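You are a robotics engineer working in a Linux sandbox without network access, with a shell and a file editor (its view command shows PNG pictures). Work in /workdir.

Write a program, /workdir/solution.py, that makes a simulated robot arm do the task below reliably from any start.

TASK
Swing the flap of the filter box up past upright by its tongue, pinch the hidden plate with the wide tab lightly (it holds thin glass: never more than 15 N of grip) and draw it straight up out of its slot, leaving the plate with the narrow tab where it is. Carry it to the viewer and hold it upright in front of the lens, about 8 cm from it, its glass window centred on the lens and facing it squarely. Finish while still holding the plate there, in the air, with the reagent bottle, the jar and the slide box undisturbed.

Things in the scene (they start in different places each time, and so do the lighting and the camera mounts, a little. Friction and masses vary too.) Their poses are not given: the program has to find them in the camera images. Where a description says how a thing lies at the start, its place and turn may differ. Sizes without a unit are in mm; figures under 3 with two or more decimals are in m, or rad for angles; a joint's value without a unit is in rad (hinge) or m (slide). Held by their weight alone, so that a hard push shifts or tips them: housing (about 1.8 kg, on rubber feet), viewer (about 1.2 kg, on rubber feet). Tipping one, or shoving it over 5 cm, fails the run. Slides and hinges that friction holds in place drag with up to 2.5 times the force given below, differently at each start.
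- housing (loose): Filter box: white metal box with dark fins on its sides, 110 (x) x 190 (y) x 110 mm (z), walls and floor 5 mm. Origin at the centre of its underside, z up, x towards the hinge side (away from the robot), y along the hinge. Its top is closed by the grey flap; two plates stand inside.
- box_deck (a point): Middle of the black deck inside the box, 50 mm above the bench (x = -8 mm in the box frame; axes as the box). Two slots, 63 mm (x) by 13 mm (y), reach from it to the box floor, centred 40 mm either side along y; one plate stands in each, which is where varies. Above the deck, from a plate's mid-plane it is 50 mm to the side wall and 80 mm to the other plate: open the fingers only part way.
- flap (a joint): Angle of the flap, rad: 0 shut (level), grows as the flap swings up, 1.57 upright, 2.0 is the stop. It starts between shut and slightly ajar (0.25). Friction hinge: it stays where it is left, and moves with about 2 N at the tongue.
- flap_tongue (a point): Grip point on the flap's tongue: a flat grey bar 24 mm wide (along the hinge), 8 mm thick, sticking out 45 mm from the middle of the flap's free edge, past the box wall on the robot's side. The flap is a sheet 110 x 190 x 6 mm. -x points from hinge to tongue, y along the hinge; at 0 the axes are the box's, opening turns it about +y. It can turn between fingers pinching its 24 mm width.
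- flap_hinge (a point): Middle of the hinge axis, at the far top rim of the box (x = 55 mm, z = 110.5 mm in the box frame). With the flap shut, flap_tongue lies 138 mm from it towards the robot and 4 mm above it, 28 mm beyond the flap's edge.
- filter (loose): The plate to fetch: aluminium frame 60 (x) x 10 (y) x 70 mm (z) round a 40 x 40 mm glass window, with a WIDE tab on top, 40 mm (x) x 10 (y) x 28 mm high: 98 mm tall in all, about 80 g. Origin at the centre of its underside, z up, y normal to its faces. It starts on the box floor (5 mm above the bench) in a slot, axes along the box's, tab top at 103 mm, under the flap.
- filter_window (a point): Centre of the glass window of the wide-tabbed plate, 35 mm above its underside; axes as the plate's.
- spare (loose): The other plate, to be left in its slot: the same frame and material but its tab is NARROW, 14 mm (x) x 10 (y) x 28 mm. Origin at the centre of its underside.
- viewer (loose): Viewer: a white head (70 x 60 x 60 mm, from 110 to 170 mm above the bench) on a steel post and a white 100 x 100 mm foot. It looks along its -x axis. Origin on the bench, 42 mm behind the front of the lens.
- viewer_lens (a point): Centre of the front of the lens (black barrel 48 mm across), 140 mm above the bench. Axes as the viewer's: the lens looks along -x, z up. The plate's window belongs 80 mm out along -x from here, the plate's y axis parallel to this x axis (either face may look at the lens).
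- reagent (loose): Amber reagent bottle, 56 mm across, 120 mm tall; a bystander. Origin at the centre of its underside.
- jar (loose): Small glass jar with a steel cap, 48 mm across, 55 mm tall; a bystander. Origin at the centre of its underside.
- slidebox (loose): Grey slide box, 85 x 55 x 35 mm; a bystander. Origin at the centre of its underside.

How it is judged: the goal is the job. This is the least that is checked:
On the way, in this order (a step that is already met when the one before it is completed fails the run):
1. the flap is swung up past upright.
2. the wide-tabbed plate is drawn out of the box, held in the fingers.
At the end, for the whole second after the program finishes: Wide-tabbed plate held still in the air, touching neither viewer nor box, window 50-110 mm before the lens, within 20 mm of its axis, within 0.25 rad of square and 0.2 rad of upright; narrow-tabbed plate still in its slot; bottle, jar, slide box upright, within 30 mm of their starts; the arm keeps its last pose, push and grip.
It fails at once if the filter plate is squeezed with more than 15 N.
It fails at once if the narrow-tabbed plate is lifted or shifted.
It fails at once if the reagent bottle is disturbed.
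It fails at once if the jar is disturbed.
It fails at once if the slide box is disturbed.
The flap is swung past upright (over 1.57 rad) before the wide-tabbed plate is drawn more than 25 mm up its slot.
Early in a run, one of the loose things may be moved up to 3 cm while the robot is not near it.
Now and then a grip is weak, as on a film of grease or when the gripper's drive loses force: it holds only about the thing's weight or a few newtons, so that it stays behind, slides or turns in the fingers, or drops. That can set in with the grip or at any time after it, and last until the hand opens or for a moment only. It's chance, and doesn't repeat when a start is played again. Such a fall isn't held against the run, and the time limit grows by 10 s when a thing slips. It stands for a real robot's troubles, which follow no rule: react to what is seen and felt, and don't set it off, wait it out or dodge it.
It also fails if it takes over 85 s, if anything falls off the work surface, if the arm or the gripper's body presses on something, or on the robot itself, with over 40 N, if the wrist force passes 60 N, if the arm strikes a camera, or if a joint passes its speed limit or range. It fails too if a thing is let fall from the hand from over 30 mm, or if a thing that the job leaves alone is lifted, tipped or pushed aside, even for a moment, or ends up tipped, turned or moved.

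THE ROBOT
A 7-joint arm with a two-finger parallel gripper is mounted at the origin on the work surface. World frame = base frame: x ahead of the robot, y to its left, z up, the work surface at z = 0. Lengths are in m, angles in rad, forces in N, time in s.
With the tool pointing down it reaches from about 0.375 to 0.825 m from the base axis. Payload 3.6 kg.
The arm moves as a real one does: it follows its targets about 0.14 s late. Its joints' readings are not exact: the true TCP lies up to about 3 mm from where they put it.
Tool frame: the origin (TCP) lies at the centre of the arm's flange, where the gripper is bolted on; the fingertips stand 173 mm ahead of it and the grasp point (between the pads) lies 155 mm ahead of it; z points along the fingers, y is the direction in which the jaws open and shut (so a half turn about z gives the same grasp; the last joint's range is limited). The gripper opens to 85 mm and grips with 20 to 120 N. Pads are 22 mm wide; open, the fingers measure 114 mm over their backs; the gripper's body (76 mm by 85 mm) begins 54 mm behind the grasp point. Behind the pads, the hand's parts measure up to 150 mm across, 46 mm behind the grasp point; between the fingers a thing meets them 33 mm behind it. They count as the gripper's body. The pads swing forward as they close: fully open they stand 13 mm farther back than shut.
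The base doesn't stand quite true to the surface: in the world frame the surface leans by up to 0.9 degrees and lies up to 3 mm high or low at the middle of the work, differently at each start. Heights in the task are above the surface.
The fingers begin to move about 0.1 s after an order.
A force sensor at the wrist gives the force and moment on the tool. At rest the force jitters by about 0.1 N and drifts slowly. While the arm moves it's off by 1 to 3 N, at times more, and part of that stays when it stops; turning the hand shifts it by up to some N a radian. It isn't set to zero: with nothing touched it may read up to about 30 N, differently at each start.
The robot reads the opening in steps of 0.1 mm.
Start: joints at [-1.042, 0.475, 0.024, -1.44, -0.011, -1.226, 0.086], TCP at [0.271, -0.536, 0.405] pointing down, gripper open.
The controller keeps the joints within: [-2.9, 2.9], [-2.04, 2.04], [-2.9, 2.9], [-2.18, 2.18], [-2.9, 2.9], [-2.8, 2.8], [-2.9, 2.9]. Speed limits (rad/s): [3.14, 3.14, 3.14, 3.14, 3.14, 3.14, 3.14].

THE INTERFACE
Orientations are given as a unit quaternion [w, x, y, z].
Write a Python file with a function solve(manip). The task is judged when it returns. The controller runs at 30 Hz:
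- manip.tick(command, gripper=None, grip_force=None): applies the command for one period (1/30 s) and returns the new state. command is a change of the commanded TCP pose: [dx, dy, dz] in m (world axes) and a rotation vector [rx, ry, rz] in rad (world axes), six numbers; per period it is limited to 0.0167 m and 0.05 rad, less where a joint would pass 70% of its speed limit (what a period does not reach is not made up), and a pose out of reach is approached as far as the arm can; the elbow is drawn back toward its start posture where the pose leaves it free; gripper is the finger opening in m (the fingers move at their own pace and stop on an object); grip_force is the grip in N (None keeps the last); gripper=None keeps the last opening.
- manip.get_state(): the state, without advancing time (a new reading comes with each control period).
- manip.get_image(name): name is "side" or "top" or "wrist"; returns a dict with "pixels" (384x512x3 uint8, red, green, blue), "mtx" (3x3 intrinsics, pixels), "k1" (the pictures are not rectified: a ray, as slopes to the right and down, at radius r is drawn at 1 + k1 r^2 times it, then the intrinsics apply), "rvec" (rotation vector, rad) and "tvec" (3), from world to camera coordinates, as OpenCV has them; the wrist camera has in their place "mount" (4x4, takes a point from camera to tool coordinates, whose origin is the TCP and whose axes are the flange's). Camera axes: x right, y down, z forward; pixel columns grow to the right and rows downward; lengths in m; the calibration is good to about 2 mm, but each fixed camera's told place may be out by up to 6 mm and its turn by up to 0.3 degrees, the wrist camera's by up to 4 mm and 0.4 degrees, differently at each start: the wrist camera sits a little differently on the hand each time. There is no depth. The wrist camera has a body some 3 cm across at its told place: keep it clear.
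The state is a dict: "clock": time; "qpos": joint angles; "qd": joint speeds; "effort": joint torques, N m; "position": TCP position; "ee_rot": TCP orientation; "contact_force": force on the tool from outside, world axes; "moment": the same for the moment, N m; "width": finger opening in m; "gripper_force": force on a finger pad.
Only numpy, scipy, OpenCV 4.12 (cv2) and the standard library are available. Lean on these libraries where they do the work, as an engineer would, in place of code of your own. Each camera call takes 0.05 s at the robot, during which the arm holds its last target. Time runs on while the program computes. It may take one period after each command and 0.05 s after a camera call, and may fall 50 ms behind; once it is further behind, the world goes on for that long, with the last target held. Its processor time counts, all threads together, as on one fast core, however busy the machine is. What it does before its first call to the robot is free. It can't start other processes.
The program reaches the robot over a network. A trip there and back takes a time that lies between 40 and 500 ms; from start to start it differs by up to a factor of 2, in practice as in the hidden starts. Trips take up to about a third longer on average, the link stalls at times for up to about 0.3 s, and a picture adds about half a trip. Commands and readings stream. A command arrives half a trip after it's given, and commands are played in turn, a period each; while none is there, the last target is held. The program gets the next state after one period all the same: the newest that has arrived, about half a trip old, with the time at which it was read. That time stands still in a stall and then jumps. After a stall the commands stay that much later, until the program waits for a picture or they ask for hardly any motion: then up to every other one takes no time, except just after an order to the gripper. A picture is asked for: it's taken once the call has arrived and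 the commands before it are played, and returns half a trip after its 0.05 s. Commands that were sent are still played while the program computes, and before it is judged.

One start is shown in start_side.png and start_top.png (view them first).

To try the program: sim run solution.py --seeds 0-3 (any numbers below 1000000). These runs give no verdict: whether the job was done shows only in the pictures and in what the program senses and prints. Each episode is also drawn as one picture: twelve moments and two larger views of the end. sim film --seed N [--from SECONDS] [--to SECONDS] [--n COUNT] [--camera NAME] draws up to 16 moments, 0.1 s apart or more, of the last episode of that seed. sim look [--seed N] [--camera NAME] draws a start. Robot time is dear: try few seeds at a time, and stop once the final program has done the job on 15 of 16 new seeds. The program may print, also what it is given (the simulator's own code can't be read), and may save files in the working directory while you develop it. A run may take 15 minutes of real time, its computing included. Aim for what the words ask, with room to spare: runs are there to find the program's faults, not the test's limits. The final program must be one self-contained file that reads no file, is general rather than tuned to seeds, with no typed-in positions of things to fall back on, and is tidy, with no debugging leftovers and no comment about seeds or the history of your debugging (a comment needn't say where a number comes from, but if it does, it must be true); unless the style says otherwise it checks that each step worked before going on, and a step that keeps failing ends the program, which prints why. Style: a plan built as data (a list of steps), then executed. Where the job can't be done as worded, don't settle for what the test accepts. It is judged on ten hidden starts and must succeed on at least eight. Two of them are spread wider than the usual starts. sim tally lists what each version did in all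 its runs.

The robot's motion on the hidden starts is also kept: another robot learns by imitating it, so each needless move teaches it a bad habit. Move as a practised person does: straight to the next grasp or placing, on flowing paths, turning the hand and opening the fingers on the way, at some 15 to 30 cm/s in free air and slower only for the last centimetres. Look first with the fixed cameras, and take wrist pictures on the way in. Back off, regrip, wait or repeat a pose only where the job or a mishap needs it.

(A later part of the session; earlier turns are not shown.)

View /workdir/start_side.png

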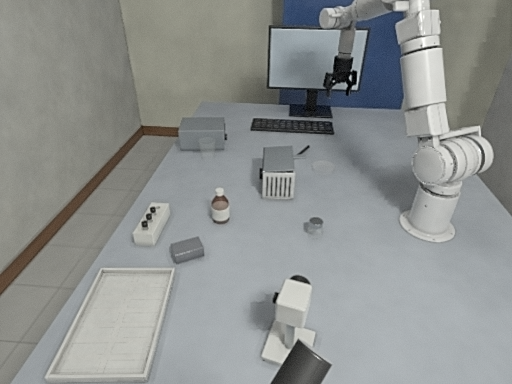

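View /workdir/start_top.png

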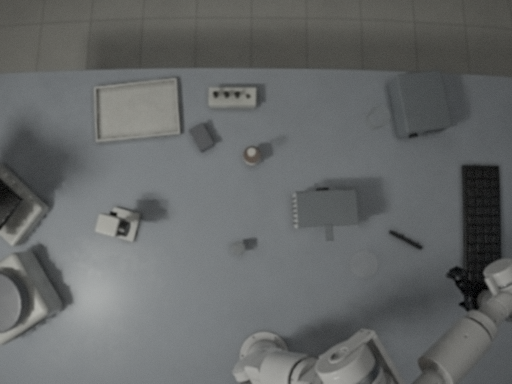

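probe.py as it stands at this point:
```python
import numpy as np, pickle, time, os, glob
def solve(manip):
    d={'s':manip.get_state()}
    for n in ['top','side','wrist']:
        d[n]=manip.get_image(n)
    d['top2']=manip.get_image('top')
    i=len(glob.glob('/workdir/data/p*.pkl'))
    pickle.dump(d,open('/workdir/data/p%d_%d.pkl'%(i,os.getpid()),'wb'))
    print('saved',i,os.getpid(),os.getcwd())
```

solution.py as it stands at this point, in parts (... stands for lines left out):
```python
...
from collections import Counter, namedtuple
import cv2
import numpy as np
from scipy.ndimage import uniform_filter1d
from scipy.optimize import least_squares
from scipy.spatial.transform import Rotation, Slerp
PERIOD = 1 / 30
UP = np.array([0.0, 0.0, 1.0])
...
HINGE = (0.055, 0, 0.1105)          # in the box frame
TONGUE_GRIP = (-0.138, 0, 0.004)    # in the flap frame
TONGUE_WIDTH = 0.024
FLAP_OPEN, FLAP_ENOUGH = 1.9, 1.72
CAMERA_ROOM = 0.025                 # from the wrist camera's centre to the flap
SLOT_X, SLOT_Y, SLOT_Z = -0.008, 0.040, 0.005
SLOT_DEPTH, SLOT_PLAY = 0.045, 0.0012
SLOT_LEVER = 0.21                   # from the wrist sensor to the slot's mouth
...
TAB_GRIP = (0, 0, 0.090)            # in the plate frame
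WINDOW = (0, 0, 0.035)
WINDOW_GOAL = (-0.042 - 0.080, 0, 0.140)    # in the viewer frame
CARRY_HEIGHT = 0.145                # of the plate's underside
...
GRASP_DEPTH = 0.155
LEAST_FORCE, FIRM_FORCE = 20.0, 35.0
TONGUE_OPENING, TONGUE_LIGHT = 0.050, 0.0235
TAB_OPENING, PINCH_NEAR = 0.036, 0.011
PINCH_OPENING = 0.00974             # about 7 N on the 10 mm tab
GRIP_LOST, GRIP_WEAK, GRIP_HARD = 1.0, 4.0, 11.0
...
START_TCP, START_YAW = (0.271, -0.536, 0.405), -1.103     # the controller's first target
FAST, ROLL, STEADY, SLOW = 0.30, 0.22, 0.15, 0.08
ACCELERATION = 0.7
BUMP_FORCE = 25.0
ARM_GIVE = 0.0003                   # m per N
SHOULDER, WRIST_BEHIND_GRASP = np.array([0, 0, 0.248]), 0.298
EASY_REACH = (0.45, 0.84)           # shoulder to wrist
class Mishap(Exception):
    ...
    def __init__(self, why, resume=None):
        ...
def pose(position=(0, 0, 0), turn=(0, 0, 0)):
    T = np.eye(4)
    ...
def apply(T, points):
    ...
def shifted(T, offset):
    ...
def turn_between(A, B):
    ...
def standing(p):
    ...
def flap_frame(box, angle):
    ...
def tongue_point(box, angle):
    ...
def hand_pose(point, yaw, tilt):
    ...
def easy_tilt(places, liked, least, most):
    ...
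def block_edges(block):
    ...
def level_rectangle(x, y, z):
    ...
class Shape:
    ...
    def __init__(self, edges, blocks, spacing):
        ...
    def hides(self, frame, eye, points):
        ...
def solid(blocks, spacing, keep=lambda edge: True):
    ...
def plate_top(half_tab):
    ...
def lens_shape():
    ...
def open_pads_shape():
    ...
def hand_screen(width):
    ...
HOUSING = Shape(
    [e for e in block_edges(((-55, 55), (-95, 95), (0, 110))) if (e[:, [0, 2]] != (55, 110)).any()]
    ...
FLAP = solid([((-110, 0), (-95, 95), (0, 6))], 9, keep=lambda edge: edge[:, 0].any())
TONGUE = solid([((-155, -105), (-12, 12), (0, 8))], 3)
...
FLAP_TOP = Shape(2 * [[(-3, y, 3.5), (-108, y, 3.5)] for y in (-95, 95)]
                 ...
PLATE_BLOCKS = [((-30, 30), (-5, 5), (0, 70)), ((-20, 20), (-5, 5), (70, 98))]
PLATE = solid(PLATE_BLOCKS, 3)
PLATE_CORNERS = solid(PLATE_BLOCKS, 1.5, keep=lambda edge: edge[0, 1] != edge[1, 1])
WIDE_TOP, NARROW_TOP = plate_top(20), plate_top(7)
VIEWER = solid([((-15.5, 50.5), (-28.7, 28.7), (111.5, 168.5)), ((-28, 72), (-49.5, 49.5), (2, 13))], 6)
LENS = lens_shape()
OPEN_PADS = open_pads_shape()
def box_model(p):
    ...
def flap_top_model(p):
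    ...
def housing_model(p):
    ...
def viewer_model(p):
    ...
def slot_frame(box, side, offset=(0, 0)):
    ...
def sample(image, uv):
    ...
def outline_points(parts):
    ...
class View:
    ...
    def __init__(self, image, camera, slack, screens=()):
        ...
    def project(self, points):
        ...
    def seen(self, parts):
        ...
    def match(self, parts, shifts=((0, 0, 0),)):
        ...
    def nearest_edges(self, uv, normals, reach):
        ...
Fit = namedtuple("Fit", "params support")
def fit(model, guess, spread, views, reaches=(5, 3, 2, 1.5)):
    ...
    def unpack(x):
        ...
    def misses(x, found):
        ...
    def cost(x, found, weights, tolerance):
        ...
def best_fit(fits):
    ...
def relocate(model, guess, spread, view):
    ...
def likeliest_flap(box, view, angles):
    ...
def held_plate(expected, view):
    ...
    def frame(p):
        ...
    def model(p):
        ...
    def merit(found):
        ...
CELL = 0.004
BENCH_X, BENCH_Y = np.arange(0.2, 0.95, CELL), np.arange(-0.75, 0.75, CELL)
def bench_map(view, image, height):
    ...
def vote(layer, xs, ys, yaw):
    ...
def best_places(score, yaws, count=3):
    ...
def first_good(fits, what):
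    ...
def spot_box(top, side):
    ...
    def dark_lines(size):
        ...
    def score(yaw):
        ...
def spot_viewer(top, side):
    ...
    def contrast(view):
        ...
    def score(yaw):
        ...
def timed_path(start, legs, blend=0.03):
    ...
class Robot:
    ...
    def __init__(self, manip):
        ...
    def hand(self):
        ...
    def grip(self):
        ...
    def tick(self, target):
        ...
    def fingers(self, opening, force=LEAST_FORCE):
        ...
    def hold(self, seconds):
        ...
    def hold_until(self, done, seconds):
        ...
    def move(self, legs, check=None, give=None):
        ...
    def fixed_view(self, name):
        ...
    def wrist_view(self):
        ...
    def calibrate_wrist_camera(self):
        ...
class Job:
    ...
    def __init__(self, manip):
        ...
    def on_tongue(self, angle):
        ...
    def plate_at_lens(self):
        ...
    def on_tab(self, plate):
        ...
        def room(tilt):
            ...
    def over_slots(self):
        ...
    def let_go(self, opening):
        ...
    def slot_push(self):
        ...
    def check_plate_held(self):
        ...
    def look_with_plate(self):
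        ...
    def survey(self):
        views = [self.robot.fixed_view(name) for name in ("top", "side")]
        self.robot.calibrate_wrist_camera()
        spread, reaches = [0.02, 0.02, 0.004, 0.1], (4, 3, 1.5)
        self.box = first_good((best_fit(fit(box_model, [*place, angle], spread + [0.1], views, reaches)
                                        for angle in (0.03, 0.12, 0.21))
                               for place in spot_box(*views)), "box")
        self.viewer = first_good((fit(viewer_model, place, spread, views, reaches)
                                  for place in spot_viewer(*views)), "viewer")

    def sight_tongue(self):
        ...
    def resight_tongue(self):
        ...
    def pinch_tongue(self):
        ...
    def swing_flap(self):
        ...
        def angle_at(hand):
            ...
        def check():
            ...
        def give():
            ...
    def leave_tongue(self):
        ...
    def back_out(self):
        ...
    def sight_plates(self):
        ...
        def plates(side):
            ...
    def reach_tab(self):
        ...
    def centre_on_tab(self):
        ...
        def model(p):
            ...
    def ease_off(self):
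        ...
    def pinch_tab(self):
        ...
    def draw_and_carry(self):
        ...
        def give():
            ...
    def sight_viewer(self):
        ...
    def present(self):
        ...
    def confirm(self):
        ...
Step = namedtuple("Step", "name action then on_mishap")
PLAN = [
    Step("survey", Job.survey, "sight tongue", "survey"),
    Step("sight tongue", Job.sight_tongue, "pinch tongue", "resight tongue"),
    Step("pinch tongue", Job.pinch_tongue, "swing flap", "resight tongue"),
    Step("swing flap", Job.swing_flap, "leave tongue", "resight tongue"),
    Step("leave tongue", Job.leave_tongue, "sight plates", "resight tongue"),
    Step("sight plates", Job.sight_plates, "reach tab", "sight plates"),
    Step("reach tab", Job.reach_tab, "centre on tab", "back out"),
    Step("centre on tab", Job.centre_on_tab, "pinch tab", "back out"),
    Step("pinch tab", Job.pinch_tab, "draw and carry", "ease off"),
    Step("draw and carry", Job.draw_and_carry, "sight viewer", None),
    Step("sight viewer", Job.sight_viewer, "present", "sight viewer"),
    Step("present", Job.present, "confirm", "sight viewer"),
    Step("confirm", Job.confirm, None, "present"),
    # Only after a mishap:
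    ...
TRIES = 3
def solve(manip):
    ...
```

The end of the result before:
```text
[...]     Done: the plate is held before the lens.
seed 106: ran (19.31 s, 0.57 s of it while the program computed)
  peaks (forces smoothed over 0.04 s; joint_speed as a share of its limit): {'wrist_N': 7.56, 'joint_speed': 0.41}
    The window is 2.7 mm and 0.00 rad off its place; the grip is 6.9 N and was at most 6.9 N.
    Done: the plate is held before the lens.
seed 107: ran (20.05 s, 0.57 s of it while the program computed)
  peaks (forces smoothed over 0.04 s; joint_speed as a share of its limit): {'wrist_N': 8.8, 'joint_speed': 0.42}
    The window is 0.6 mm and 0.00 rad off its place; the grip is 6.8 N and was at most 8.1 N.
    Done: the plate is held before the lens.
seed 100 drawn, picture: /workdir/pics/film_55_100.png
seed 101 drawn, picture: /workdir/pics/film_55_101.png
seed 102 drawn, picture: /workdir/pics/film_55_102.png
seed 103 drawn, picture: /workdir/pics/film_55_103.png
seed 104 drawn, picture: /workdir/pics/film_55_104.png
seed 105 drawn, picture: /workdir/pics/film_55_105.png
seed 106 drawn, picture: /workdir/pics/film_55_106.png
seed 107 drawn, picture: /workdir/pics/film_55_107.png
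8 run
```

```bash
cd /workdir; sim run solution.py --seeds 108-115 | grep -v -e printed -e drawn; python3 -c "
import cv2;print(cv2.imread('pics/film_55_103.png').shape)"
```

View /workdir/pics/film_55_103.png

```text
seed 108: ran (18.47 s, 0.53 s of it while the program computed)
  peaks (forces smoothed over 0.04 s; joint_speed as a share of its limit): {'wrist_N': 8.23, 'joint_speed': 0.4}
    The window is 1.7 mm and 0.00 rad off its place; the grip is 6.8 N and was at most 7.0 N.
    Done: the plate is held before the lens.
seed 109: ran (18.87 s, 0.64 s of it while the program computed)
  peaks (forces smoothed over 0.04 s; joint_speed as a share of its limit): {'wrist_N': 8.47, 'joint_speed': 0.45}
    The window is 0.8 mm and 0.00 rad off its place; the grip is 6.7 N and was at most 9.2 N.
    Done: the plate is held before the lens.
seed 110: ran (21.74 s, 1.39 s of it while the program computed)
  peaks (forces smoothed over 0.04 s; joint_speed as a share of its limit): {'wrist_N': 9.08, 'joint_speed': 0.45}
    survey: the viewer is not to be seen
    survey: the viewer is not to be seen
    The window is 3.3 mm and 0.00 rad off its place; the grip is 6.8 N and was at most 7.2 N.
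    Done: the plate is held before the lens.
seed 111: ran (18.68 s, 0.49 s of it while the program computed)
  peaks (forces smoothed over 0.04 s; joint_speed as a share of its limit): {'wrist_N': 8.11, 'joint_speed': 0.42}
    The window is 1.1 mm and 0.00 rad off its place; the grip is 6.8 N and was at most 7.3 N.
    Done: the plate is held before the lens.
seed 112: ran (19.11 s, 0.57 s of it while the program computed)
  peaks (forces smoothed over 0.04 s; joint_speed as a share of its limit): {'wrist_N': 7.04, 'joint_speed': 0.45}
    The window is 2.3 mm and 0.00 rad off its place; the grip is 6.8 N and was at most 6.9 N.
    Done: the plate is held before the lens.
seed 113: ran (19.71 s, 0.38 s of it while the program computed)
  peaks (forces smoothed over 0.04 s; joint_speed as a share of its limit): {'wrist_N': 10.74, 'joint_speed': 0.39}
    The window is 0.9 mm and 0.00 rad off its place; the grip is 6.9 N and was at most 7.0 N.
    Done: the plate is held before the lens.
seed 114: ran (17.8 s, 0.48 s of it while the program computed)
  peaks (forces smoothed over 0.04 s; joint_speed as a share of its limit): {'wrist_N': 6.31, 'joint_speed': 0.42}
    The window is 0.6 mm and 0.00 rad off its place; the grip is 6.8 N and was at most 7.2 N.
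    Done: the plate is held before the lens.
seed 115: ran (18.82 s, 0.53 s of it while the program computed)
  peaks (forces smoothed over 0.04 s; joint_speed as a share of its limit): {'wrist_N': 8.08, 'joint_speed': 0.43}
    The window is 0.8 mm and 0.01 rad off its place; the grip is 6.8 N and was at most 7.2 N.
    Done: the plate is held before the lens.
8 run
(1125, 1200, 3)
```

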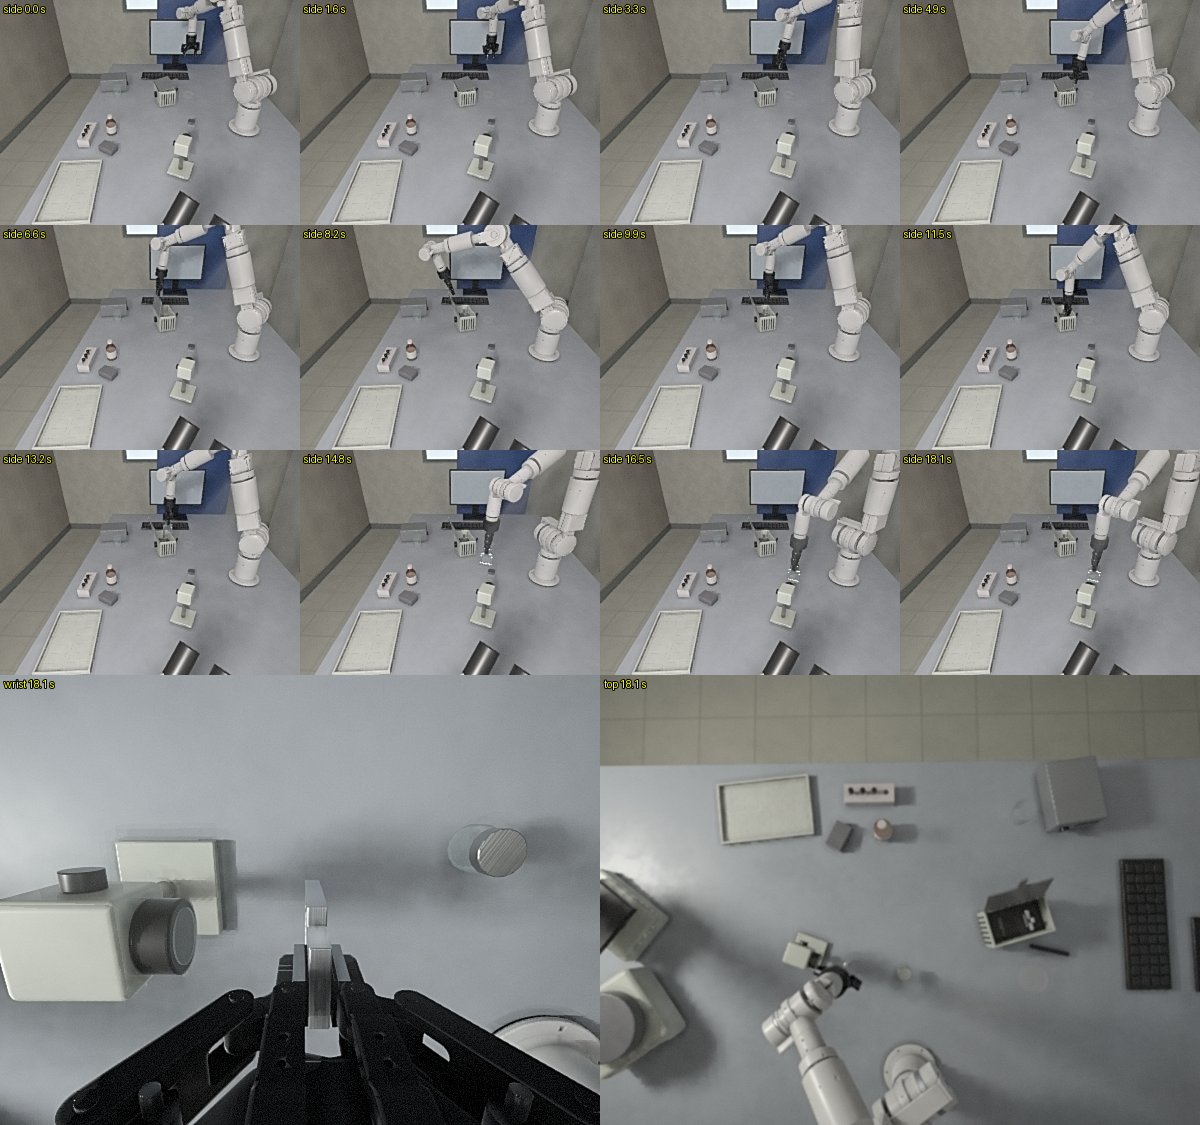

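```bash
cd /workdir; mkdir -p old; mv data/p*.pkl old/; sim run probe.py --seeds 110 | grep saved; cat > t18.py <<'E'
import pickle,glob
from solution import *
np.set_printoptions(precision=3,suppress=True,linewidth=200)
d=pickle.load(open(glob.glob('data/p*.pkl')[0],'rb'))
for t in('top','top2'):
  V=[View(i,np.linalg.inv(pose(i['tvec'],i['rvec'])),1.5) for i in (d[t],d['side'])]
  for p in spot_viewer(*V): print(p,fit(viewer_model,p,[.02,.02,.004,.1],V,(4,3,1.5)))
cv2.imwrite('z.png',cv2.resize(np.hstack([d['top']['pixels'],d['side']['pixels']])[...,::-1],None,fx=1.7,fy=1.7,interpolation=2))
I=[cv2.resize(cv2.imread(glob.glob(f'pics/film_*_{s}.png')[0])[675:],None,fx=.5,fy=.5,interpolation=3) for s in range(100,116)]
I+=[I[0]*0]*2
cv2.imwrite('z0.png',np.vstack([np.hstack(I[i:i+3]) for i in range(0,18,3)]))
E
python3 t18.py
```

View /workdir/z.png

View /workdir/z0.png

```text
    saved 0 32416 /workdir
[0.524 0.266 0.    1.778] Fit(params=array([ 0.523,  0.262, -0.001,  1.732]), support=np.float64(0.437327456160414))
[ 0.344  0.702  0.    -0.382] Fit(params=array([ 0.347,  0.697, -0.001, -0.281]), support=np.float64(0.159498178915594))
[0.812 0.298 0.    1.658] Fit(params=array([ 0.812,  0.302, -0.002,  1.661]), support=np.float64(0.2845103115685684))
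[0.524 0.266 0.    1.778] Fit(params=array([ 0.524,  0.263, -0.001,  1.737]), support=np.float64(0.43865551499739347))
[ 0.34   0.698  0.    -0.382] Fit(params=array([ 0.343,  0.694, -0.   , -0.358]), support=np.float64(0.18422897498145008))
[0.812 0.298 0.    1.658] Fit(params=array([ 0.813,  0.302, -0.002,  1.661]), support=np.float64(0.28896159491494744))
```

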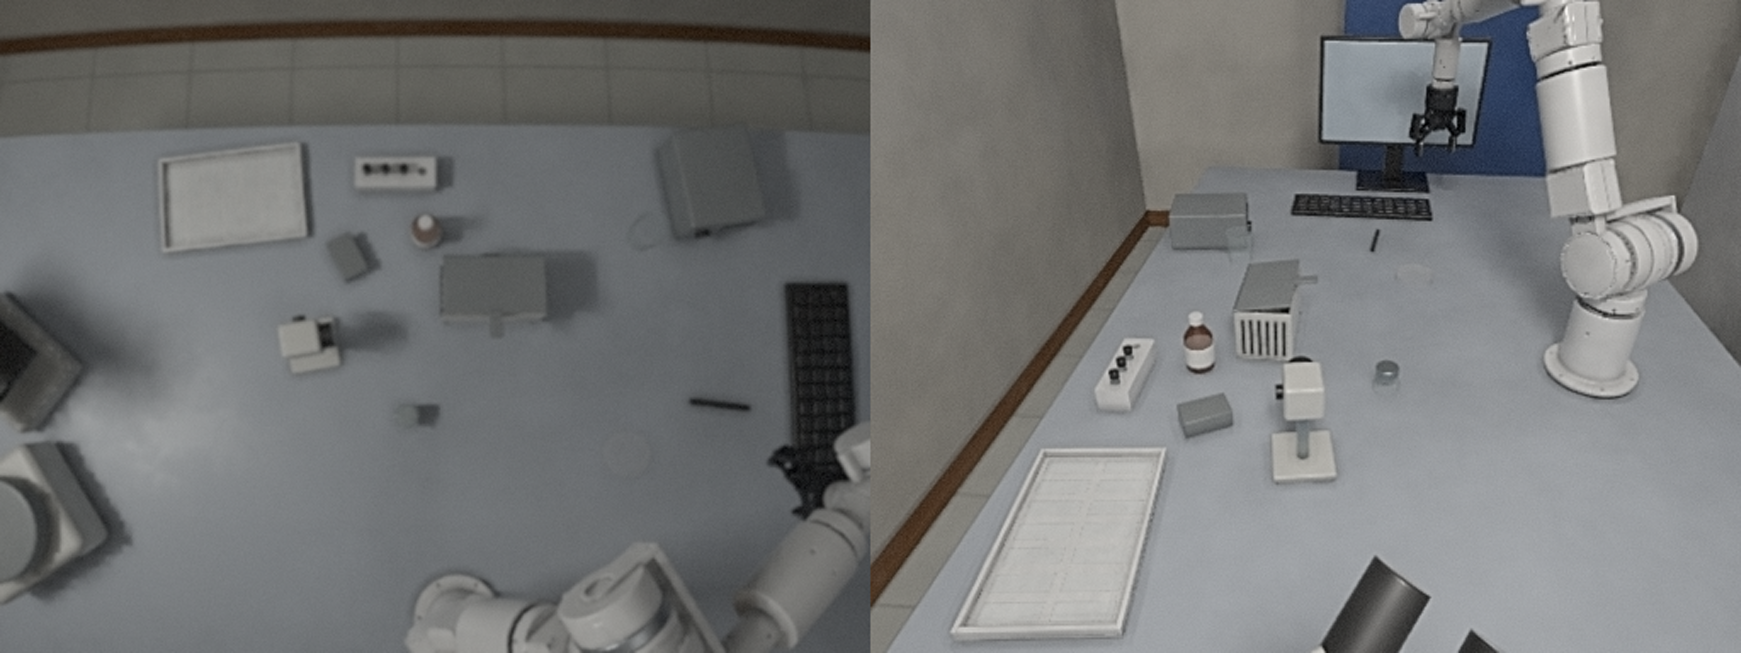

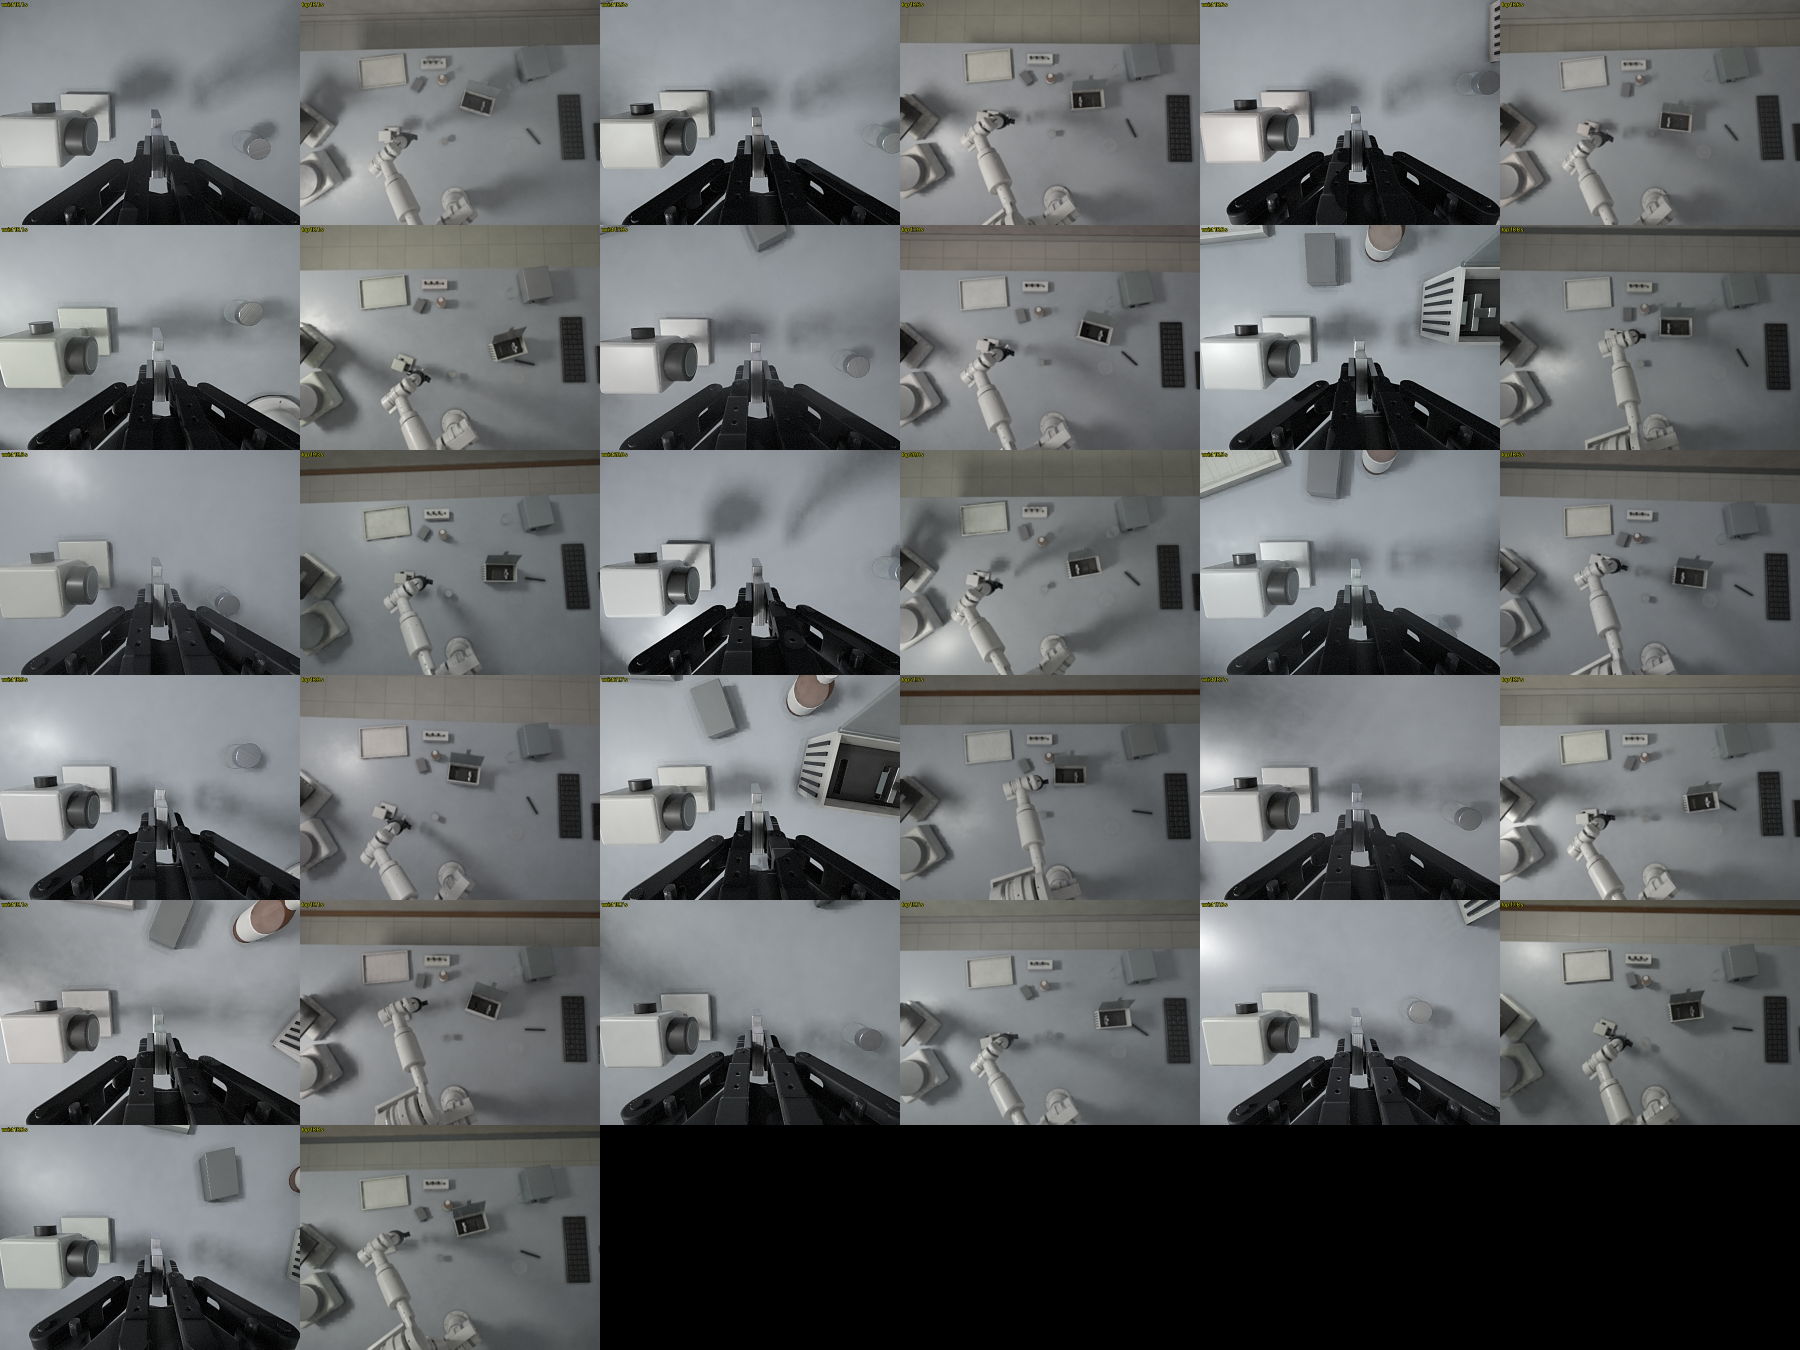

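```bash
cd /workdir; cat > t19.py <<'E'
import pickle,glob
from solution import *
np.set_printoptions(precision=3,suppress=True,linewidth=200)
D=[pickle.load(open(f,'rb')) for f in glob.glob('data/p*.pkl')]; D=[(d['top'],d['side']) for d in D]+[tuple(p[2] for p in pickle.load(open(f,'rb'))['pics'][:2]) for f in glob.glob('data/r*.pkl')]
for d in D:
    V=[View(i,np.linalg.inv(pose(i['tvec'],i['rvec'])),1.5) for i in d]; b=next(spot_box(*V)); v=next(spot_viewer(*V)); sp=[.02,.02,.004,.1]
    RR=[(4,3,1.5),(7,4,2.5,1.5),(10,6,3,1.5)]
    print([round(float(fit(box_model,[*b,.12],sp+[.1],V,r).support),2) for r in RR],[round(float(fit(viewer_model,v,sp,V,r).support),2) for r in RR],[(fit(viewer_model,v,sp,[w],RR[1]).params[[0,1,3]]) for w in V],[round(float(fit(viewer_model,v,sp,[w],RR[1]).support),2) for w in V])
E
python3 t19.py
```

```text
[0.55, 0.7, 0.7] [0.44, 0.76, 0.74] [array([0.522, 0.265, 1.729]), array([0.537, 0.263, 1.731])] [0.68, 0.88]
[0.86, 0.86, 0.86] [0.83, 0.82, 0.8] [array([0.528, 0.347, 1.651]), array([0.524, 0.337, 1.641])] [0.71, 0.93]
[0.8, 0.84, 0.81] [0.8, 0.8, 0.81] [array([0.385, 0.441, 1.679]), array([0.39 , 0.429, 1.682])] [0.81, 0.84]
[0.77, 0.76, 0.76] [0.84, 0.85, 0.85] [array([0.577, 0.337, 1.281]), array([0.581, 0.332, 1.299])] [0.82, 0.93]
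[0.81, 0.8, 0.8] [0.77, 0.77, 0.77] [array([0.514, 0.216, 1.264]), array([0.506, 0.211, 1.274])] [0.65, 0.87]
[0.8, 0.8, 0.8] [0.76, 0.76, 0.77] [array([0.506, 0.235, 1.795]), array([0.51 , 0.228, 1.785])] [0.72, 0.81]
[0.76, 0.75, 0.75] [0.78, 0.78, 0.78] [array([0.482, 0.42 , 1.734]), array([0.479, 0.418, 1.733])] [0.74, 0.81]
[0.77, 0.77, 0.77] [0.84, 0.84, 0.83] [array([0.555, 0.321, 1.673]), array([0.555, 0.323, 1.671])] [0.77, 0.92]
[0.74, 0.72, 0.73] [0.84, 0.83, 0.84] [array([0.501, 0.464, 1.332]), array([0.496, 0.46 , 1.345])] [0.82, 0.85]
[0.86, 0.85, 0.86] [0.77, 0.76, 0.76] [array([0.429, 0.274, 1.903]), array([0.426, 0.272, 1.911])] [0.72, 0.83]
[0.81, 0.81, 0.87] [0.83, 0.83, 0.82] [array([0.472, 0.427, 1.544]), array([0.47 , 0.421, 1.552])] [0.84, 0.82]
[0.76, 0.79, 0.79] [0.77, 0.85, 0.86] [array([0.395, 0.264, 1.571]), array([0.405, 0.26 , 1.563])] [0.82, 0.88]
[0.81, 0.81, 0.8] [0.82, 0.82, 0.82] [array([0.405, 0.273, 1.714]), array([0.405, 0.273, 1.696])] [0.79, 0.84]
[0.7, 0.77, 0.76] [0.83, 0.83, 0.81] [array([0.509, 0.294, 1.895]), array([0.514, 0.283, 1.89 ])] [0.85, 0.75]
[0.72, 0.83, 0.83] [0.8, 0.81, 0.82] [array([0.479, 0.231, 1.597]), array([0.472, 0.222, 1.607])] [0.72, 0.87]
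[0.73, 0.79, 0.78] [0.81, 0.82, 0.83] [array([0.402, 0.409, 1.356]), array([0.4  , 0.411, 1.348])] [0.78, 0.89]
[0.71, 0.73, 0.72] [0.83, 0.83, 0.83] [array([0.476, 0.366, 1.762]), array([0.472, 0.362, 1.761])] [0.79, 0.86]
[0.72, 0.76, 0.74] [0.83, 0.82, 0.82] [array([0.393, 0.243, 1.481]), array([0.396, 0.239, 1.502])] [0.72, 0.91]
```

```bash
cd /workdir; sed -i 's/0.004, 0.1\], (4, 3, 1.5)/0.004, 0.1], (7, 4, 2.5, 1.5)/' solution.py; grep -n "spread, reaches" solution.py | head -2; python3 - <<'E'
import re
s=open('/workdir/solution.py').read()
for n in set(re.findall(r'\b[A-Z][A-Z_]{2,}\b',s))|set(re.findall(r'def (\w+)',s)):
    if len(re.findall(r'\b'+n+r'\b',s))<2: print('unused',n)
E
for r in 200-207 208-215; do sim run solution.py --seeds $r | grep -v -e printed -e drawn; done; python3 - <<'E'
import cv2,glob,numpy as np
I=[cv2.resize(cv2.imread(glob.glob(f'/workdir/pics/film_*_{s}.png')[0])[675:],None,fx=.5,fy=.5,interpolation=3) for s in range(200,216)]
I+=[I[0]*0]*2
cv2.imwrite('/workdir/z0.png',np.vstack([np.hstack(I[i:i+3]) for i in range(0,18,3)]))
E
```

View /workdir/z0.png

```text
654:        spread, reaches = [0.02, 0.02, 0.004, 0.1], (7, 4, 2.5, 1.5)
unused INTER_LINEAR
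unused solve
unused BORDER_REPLICATE
unused MORPH_BLACKHAT
seed 200: ran (18.8 s, 0.53 s of it while the program computed)
  peaks (forces smoothed over 0.04 s; joint_speed as a share of its limit): {'wrist_N': 9.96, 'joint_speed': 0.44}
    The window is 0.7 mm and 0.00 rad off its place; the grip is 6.9 N and was at most 7.6 N.
    Done: the plate is held before the lens.
seed 201: ran (19.44 s, 0.53 s of it while the program computed)
  peaks (forces smoothed over 0.04 s; joint_speed as a share of its limit): {'wrist_N': 7.36, 'joint_speed': 0.42}
    The window is 0.9 mm and 0.00 rad off its place; the grip is 6.9 N and was at most 7.5 N.
    Done: the plate is held before the lens.
seed 202: ran (18.87 s, 0.52 s of it while the program computed)
  peaks (forces smoothed over 0.04 s; joint_speed as a share of its limit): {'wrist_N': 8.08, 'joint_speed': 0.4}
    The window is 0.5 mm and 0.00 rad off its place; the grip is 6.9 N and was at most 6.9 N.
    Done: the plate is held before the lens.
seed 203: ran (19.26 s, 0.54 s of it while the program computed)
  peaks (forces smoothed over 0.04 s; joint_speed as a share of its limit): {'wrist_N': 7.58, 'joint_speed': 0.44}
    The window is 0.7 mm and 0.00 rad off its place; the grip is 6.7 N and was at most 8.1 N.
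    Done: the plate is held before the lens.
seed 204: ran (17.95 s, 0.5 s of it while the program computed)
  peaks (forces smoothed over 0.04 s; joint_speed as a share of its limit): {'wrist_N': 6.37, 'joint_speed': 0.44}
    The window is 0.7 mm and 0.00 rad off its place; the grip is 6.9 N and was at most 7.3 N.
    Done: the plate is held before the lens.
seed 205: ran (17.84 s, 0.51 s of it while the program computed)
  peaks (forces smoothed over 0.04 s; joint_speed as a share of its limit): {'wrist_N': 7.25, 'joint_speed': 0.44}
    The window is 1.5 mm and 0.00 rad off its place; the grip is 6.9 N and was at most 7.4 N.
    Done: the plate is held before the lens.
seed 206: ran (18.54 s, 0.69 s of it while the program computed)
  peaks (forces smoothed over 0.04 s; joint_speed as a share of its limit): {'wrist_N': 8.28, 'joint_speed': 0.45}
    The window is 1.3 mm and 0.00 rad off its place; the grip is 6.8 N and was at most 7.0 N.
    Done: the plate is held before the lens.
seed 207: ran (18.78 s, 0.63 s of it while the program computed)
  peaks (forces smoothed over 0.04 s; joint_speed as a share of its limit): {'wrist_N': 8.71, 'joint_speed': 0.42}
    The window is 1.2 mm and 0.00 rad off its place; the grip is 6.9 N and was at most 6.9 N.
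    Done: the plate is held before the lens.
8 run
seed 208: ran (19.97 s, 0.77 s of it while the program computed)
  peaks (forces smoothed over 0.04 s; joint_speed as a share of its limit): {'wrist_N': 6.97, 'joint_speed': 0.42}
    The window is 1.8 mm and 0.00 rad off its place; the grip is 6.8 N and was at most 7.1 N.
    Done: the plate is held before the lens.
seed 209: ran (18.96 s, 0.58 s of it while the program computed)
  peaks (forces smoothed over 0.04 s; joint_speed as a share of its limit): {'wrist_N': 9.34, 'joint_speed': 0.43}
    The window is 0.8 mm and 0.01 rad off its place; the grip is 6.9 N and was at most 7.2 N.
    Done: the plate is held before the lens.
seed 210: ran (18.27 s, 0.51 s of it while the program computed)
  peaks (forces smoothed over 0.04 s; joint_speed as a share of its limit): {'wrist_N': 7.76, 'joint_speed': 0.43}
    The window is 1.5 mm and 0.00 rad off its place; the grip is 6.8 N and was at most 7.9 N.
    Done: the plate is held before the lens.
seed 211: ran (18.5 s, 0.54 s of it while the program computed)
  peaks (forces smoothed over 0.04 s; joint_speed as a share of its limit): {'wrist_N': 8.99, 'joint_speed': 0.41}
    The window is 0.4 mm and 0.00 rad off its place; the grip is 6.9 N and was at most 7.4 N.
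    Done: the plate is held before the lens.
seed 212: ran (18.38 s, 0.59 s of it while the program computed)
  peaks (forces smoothed over 0.04 s; joint_speed as a share of its limit): {'wrist_N': 7.31, 'joint_speed': 0.4}
    The window is 4.2 mm and 0.01 rad off its place; the grip is 6.8 N and was at most 9.3 N.
    Done: the plate is held before the lens.
seed 213: ran (17.97 s, 0.53 s of it while the program computed)
  peaks (forces smoothed over 0.04 s; joint_speed as a share of its limit): {'wrist_N': 10.04, 'joint_speed': 0.44}
    The window is 2.1 mm and 0.00 rad off its place; the grip is 6.8 N and was at most 7.1 N.
    Done: the plate is held before the lens.
seed 214: ran (19.27 s, 0.5 s of it while the program computed)
  peaks (forces smoothed over 0.04 s; joint_speed as a share of its limit): {'wrist_N': 8.09, 'joint_speed': 0.42}
    The window is 0.6 mm and 0.00 rad off its place; the grip is 6.9 N and was at most 6.9 N.
    Done: the plate is held before the lens.
seed 215: ran (18.0 s, 0.53 s of it while the program computed)
  peaks (forces smoothed over 0.04 s; joint_speed as a share of its limit): {'wrist_N': 7.22, 'joint_speed': 0.47}
    The window is 0.6 mm and 0.00 rad off its place; the grip is 6.9 N and was at most 7.4 N.
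    Done: the plate is held before the lens.
8 run
```

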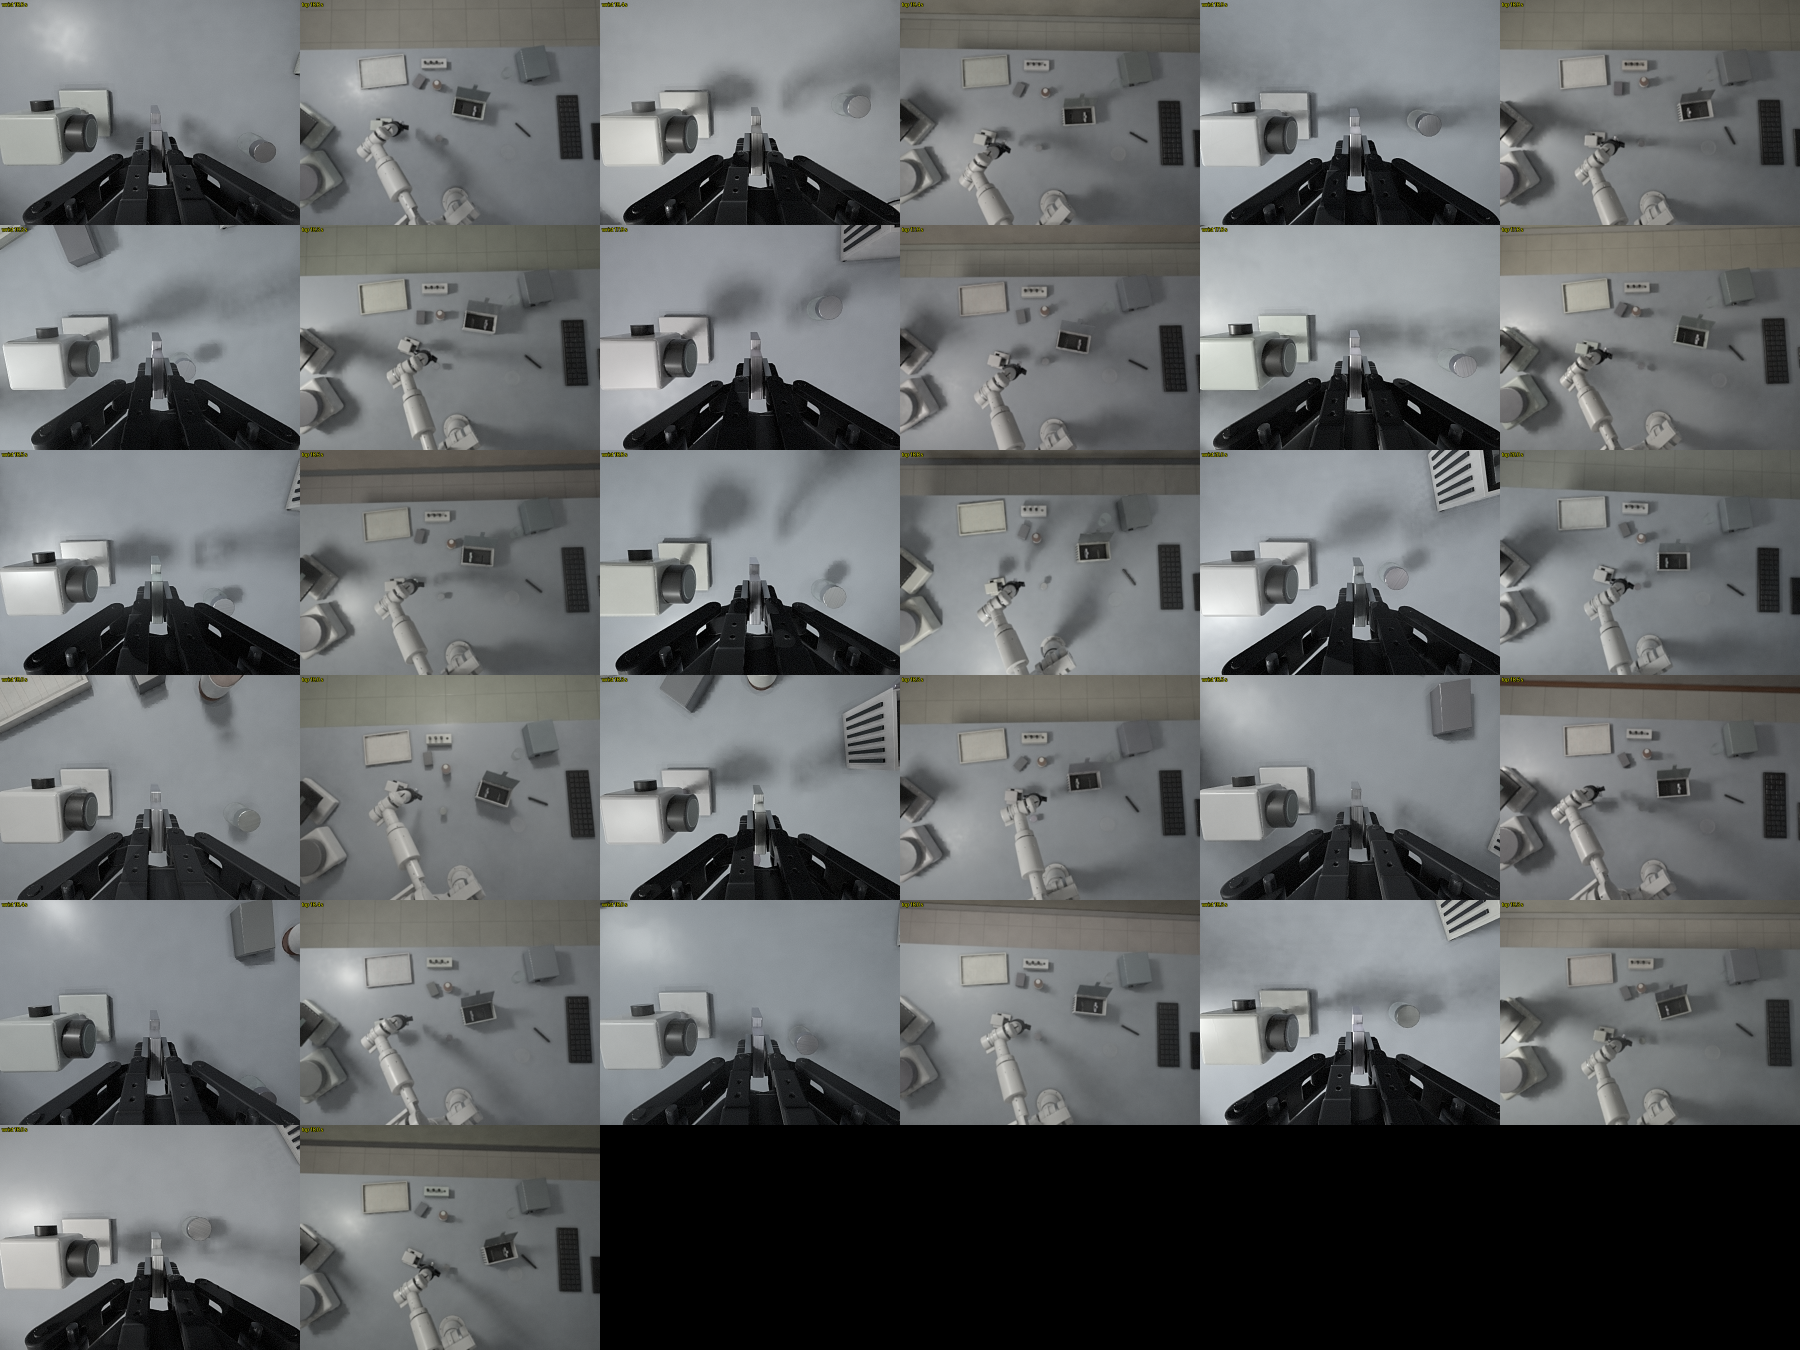

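```bash
cd /workdir; mkdir -p dev; mv t[0-9]*.py vis.py mot.py z*.p* m_*.png mont.py show.py rv.py lg.py explore.py probe.py dev.py hook_off.py old data dev/; rm -rf __pycache__; ls; grep -n -i -e "open(" -e seed -e "^import" -e "^from" solution.py; sim tally
```

```text
dev
pics
solution.py
start_side.png
start_top.png
9:from collections import Counter, namedtuple
11:import cv2
12:import numpy as np
13:from scipy.ndimage import uniform_filter1d
14:from scipy.optimize import least_squares
15:from scipy.spatial.transform import Rotation, Slerp
version 1, probe.py: 2 runs, on seeds 0-1; peak wrist force 0 N, highest fall 0 mm, largest shift of a thing to be left alone 0 mm
version 2, probe.py: 11 runs, on seeds 2-11,110; peak wrist force 0 N, highest fall 0 mm, largest shift of a thing to be left alone 0 mm
version 3, explore.py: 1 runs, on seeds 0; peak wrist force 11 N, highest fall 0 mm, largest shift of a thing to be left alone 2 mm
version 4, dev.py: 22 runs, on seeds 0-16; peak wrist force 26 N, highest fall 4 mm, largest shift of a thing to be left alone 42 mm
version 5, dev.py: 10 runs, on seeds 1-3,7-8,14-15; peak wrist force 15 N, highest fall 0 mm, largest shift of a thing to be left alone 12 mm
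version 6, dev.py: 2 runs, on seeds 7-8; peak wrist force 7 N, highest fall 0 mm, largest shift of a thing to be left alone 0 mm
version 7, solution.py: 16 runs, on seeds 100-115; peak wrist force 11 N, highest fall 0 mm, largest shift of a thing to be left alone 5 mm
version 8, solution.py as it stands: 16 runs, on seeds 200-215; peak wrist force 10 N, highest fall 0 mm, largest shift of a thing to be left alone 3 mm
```

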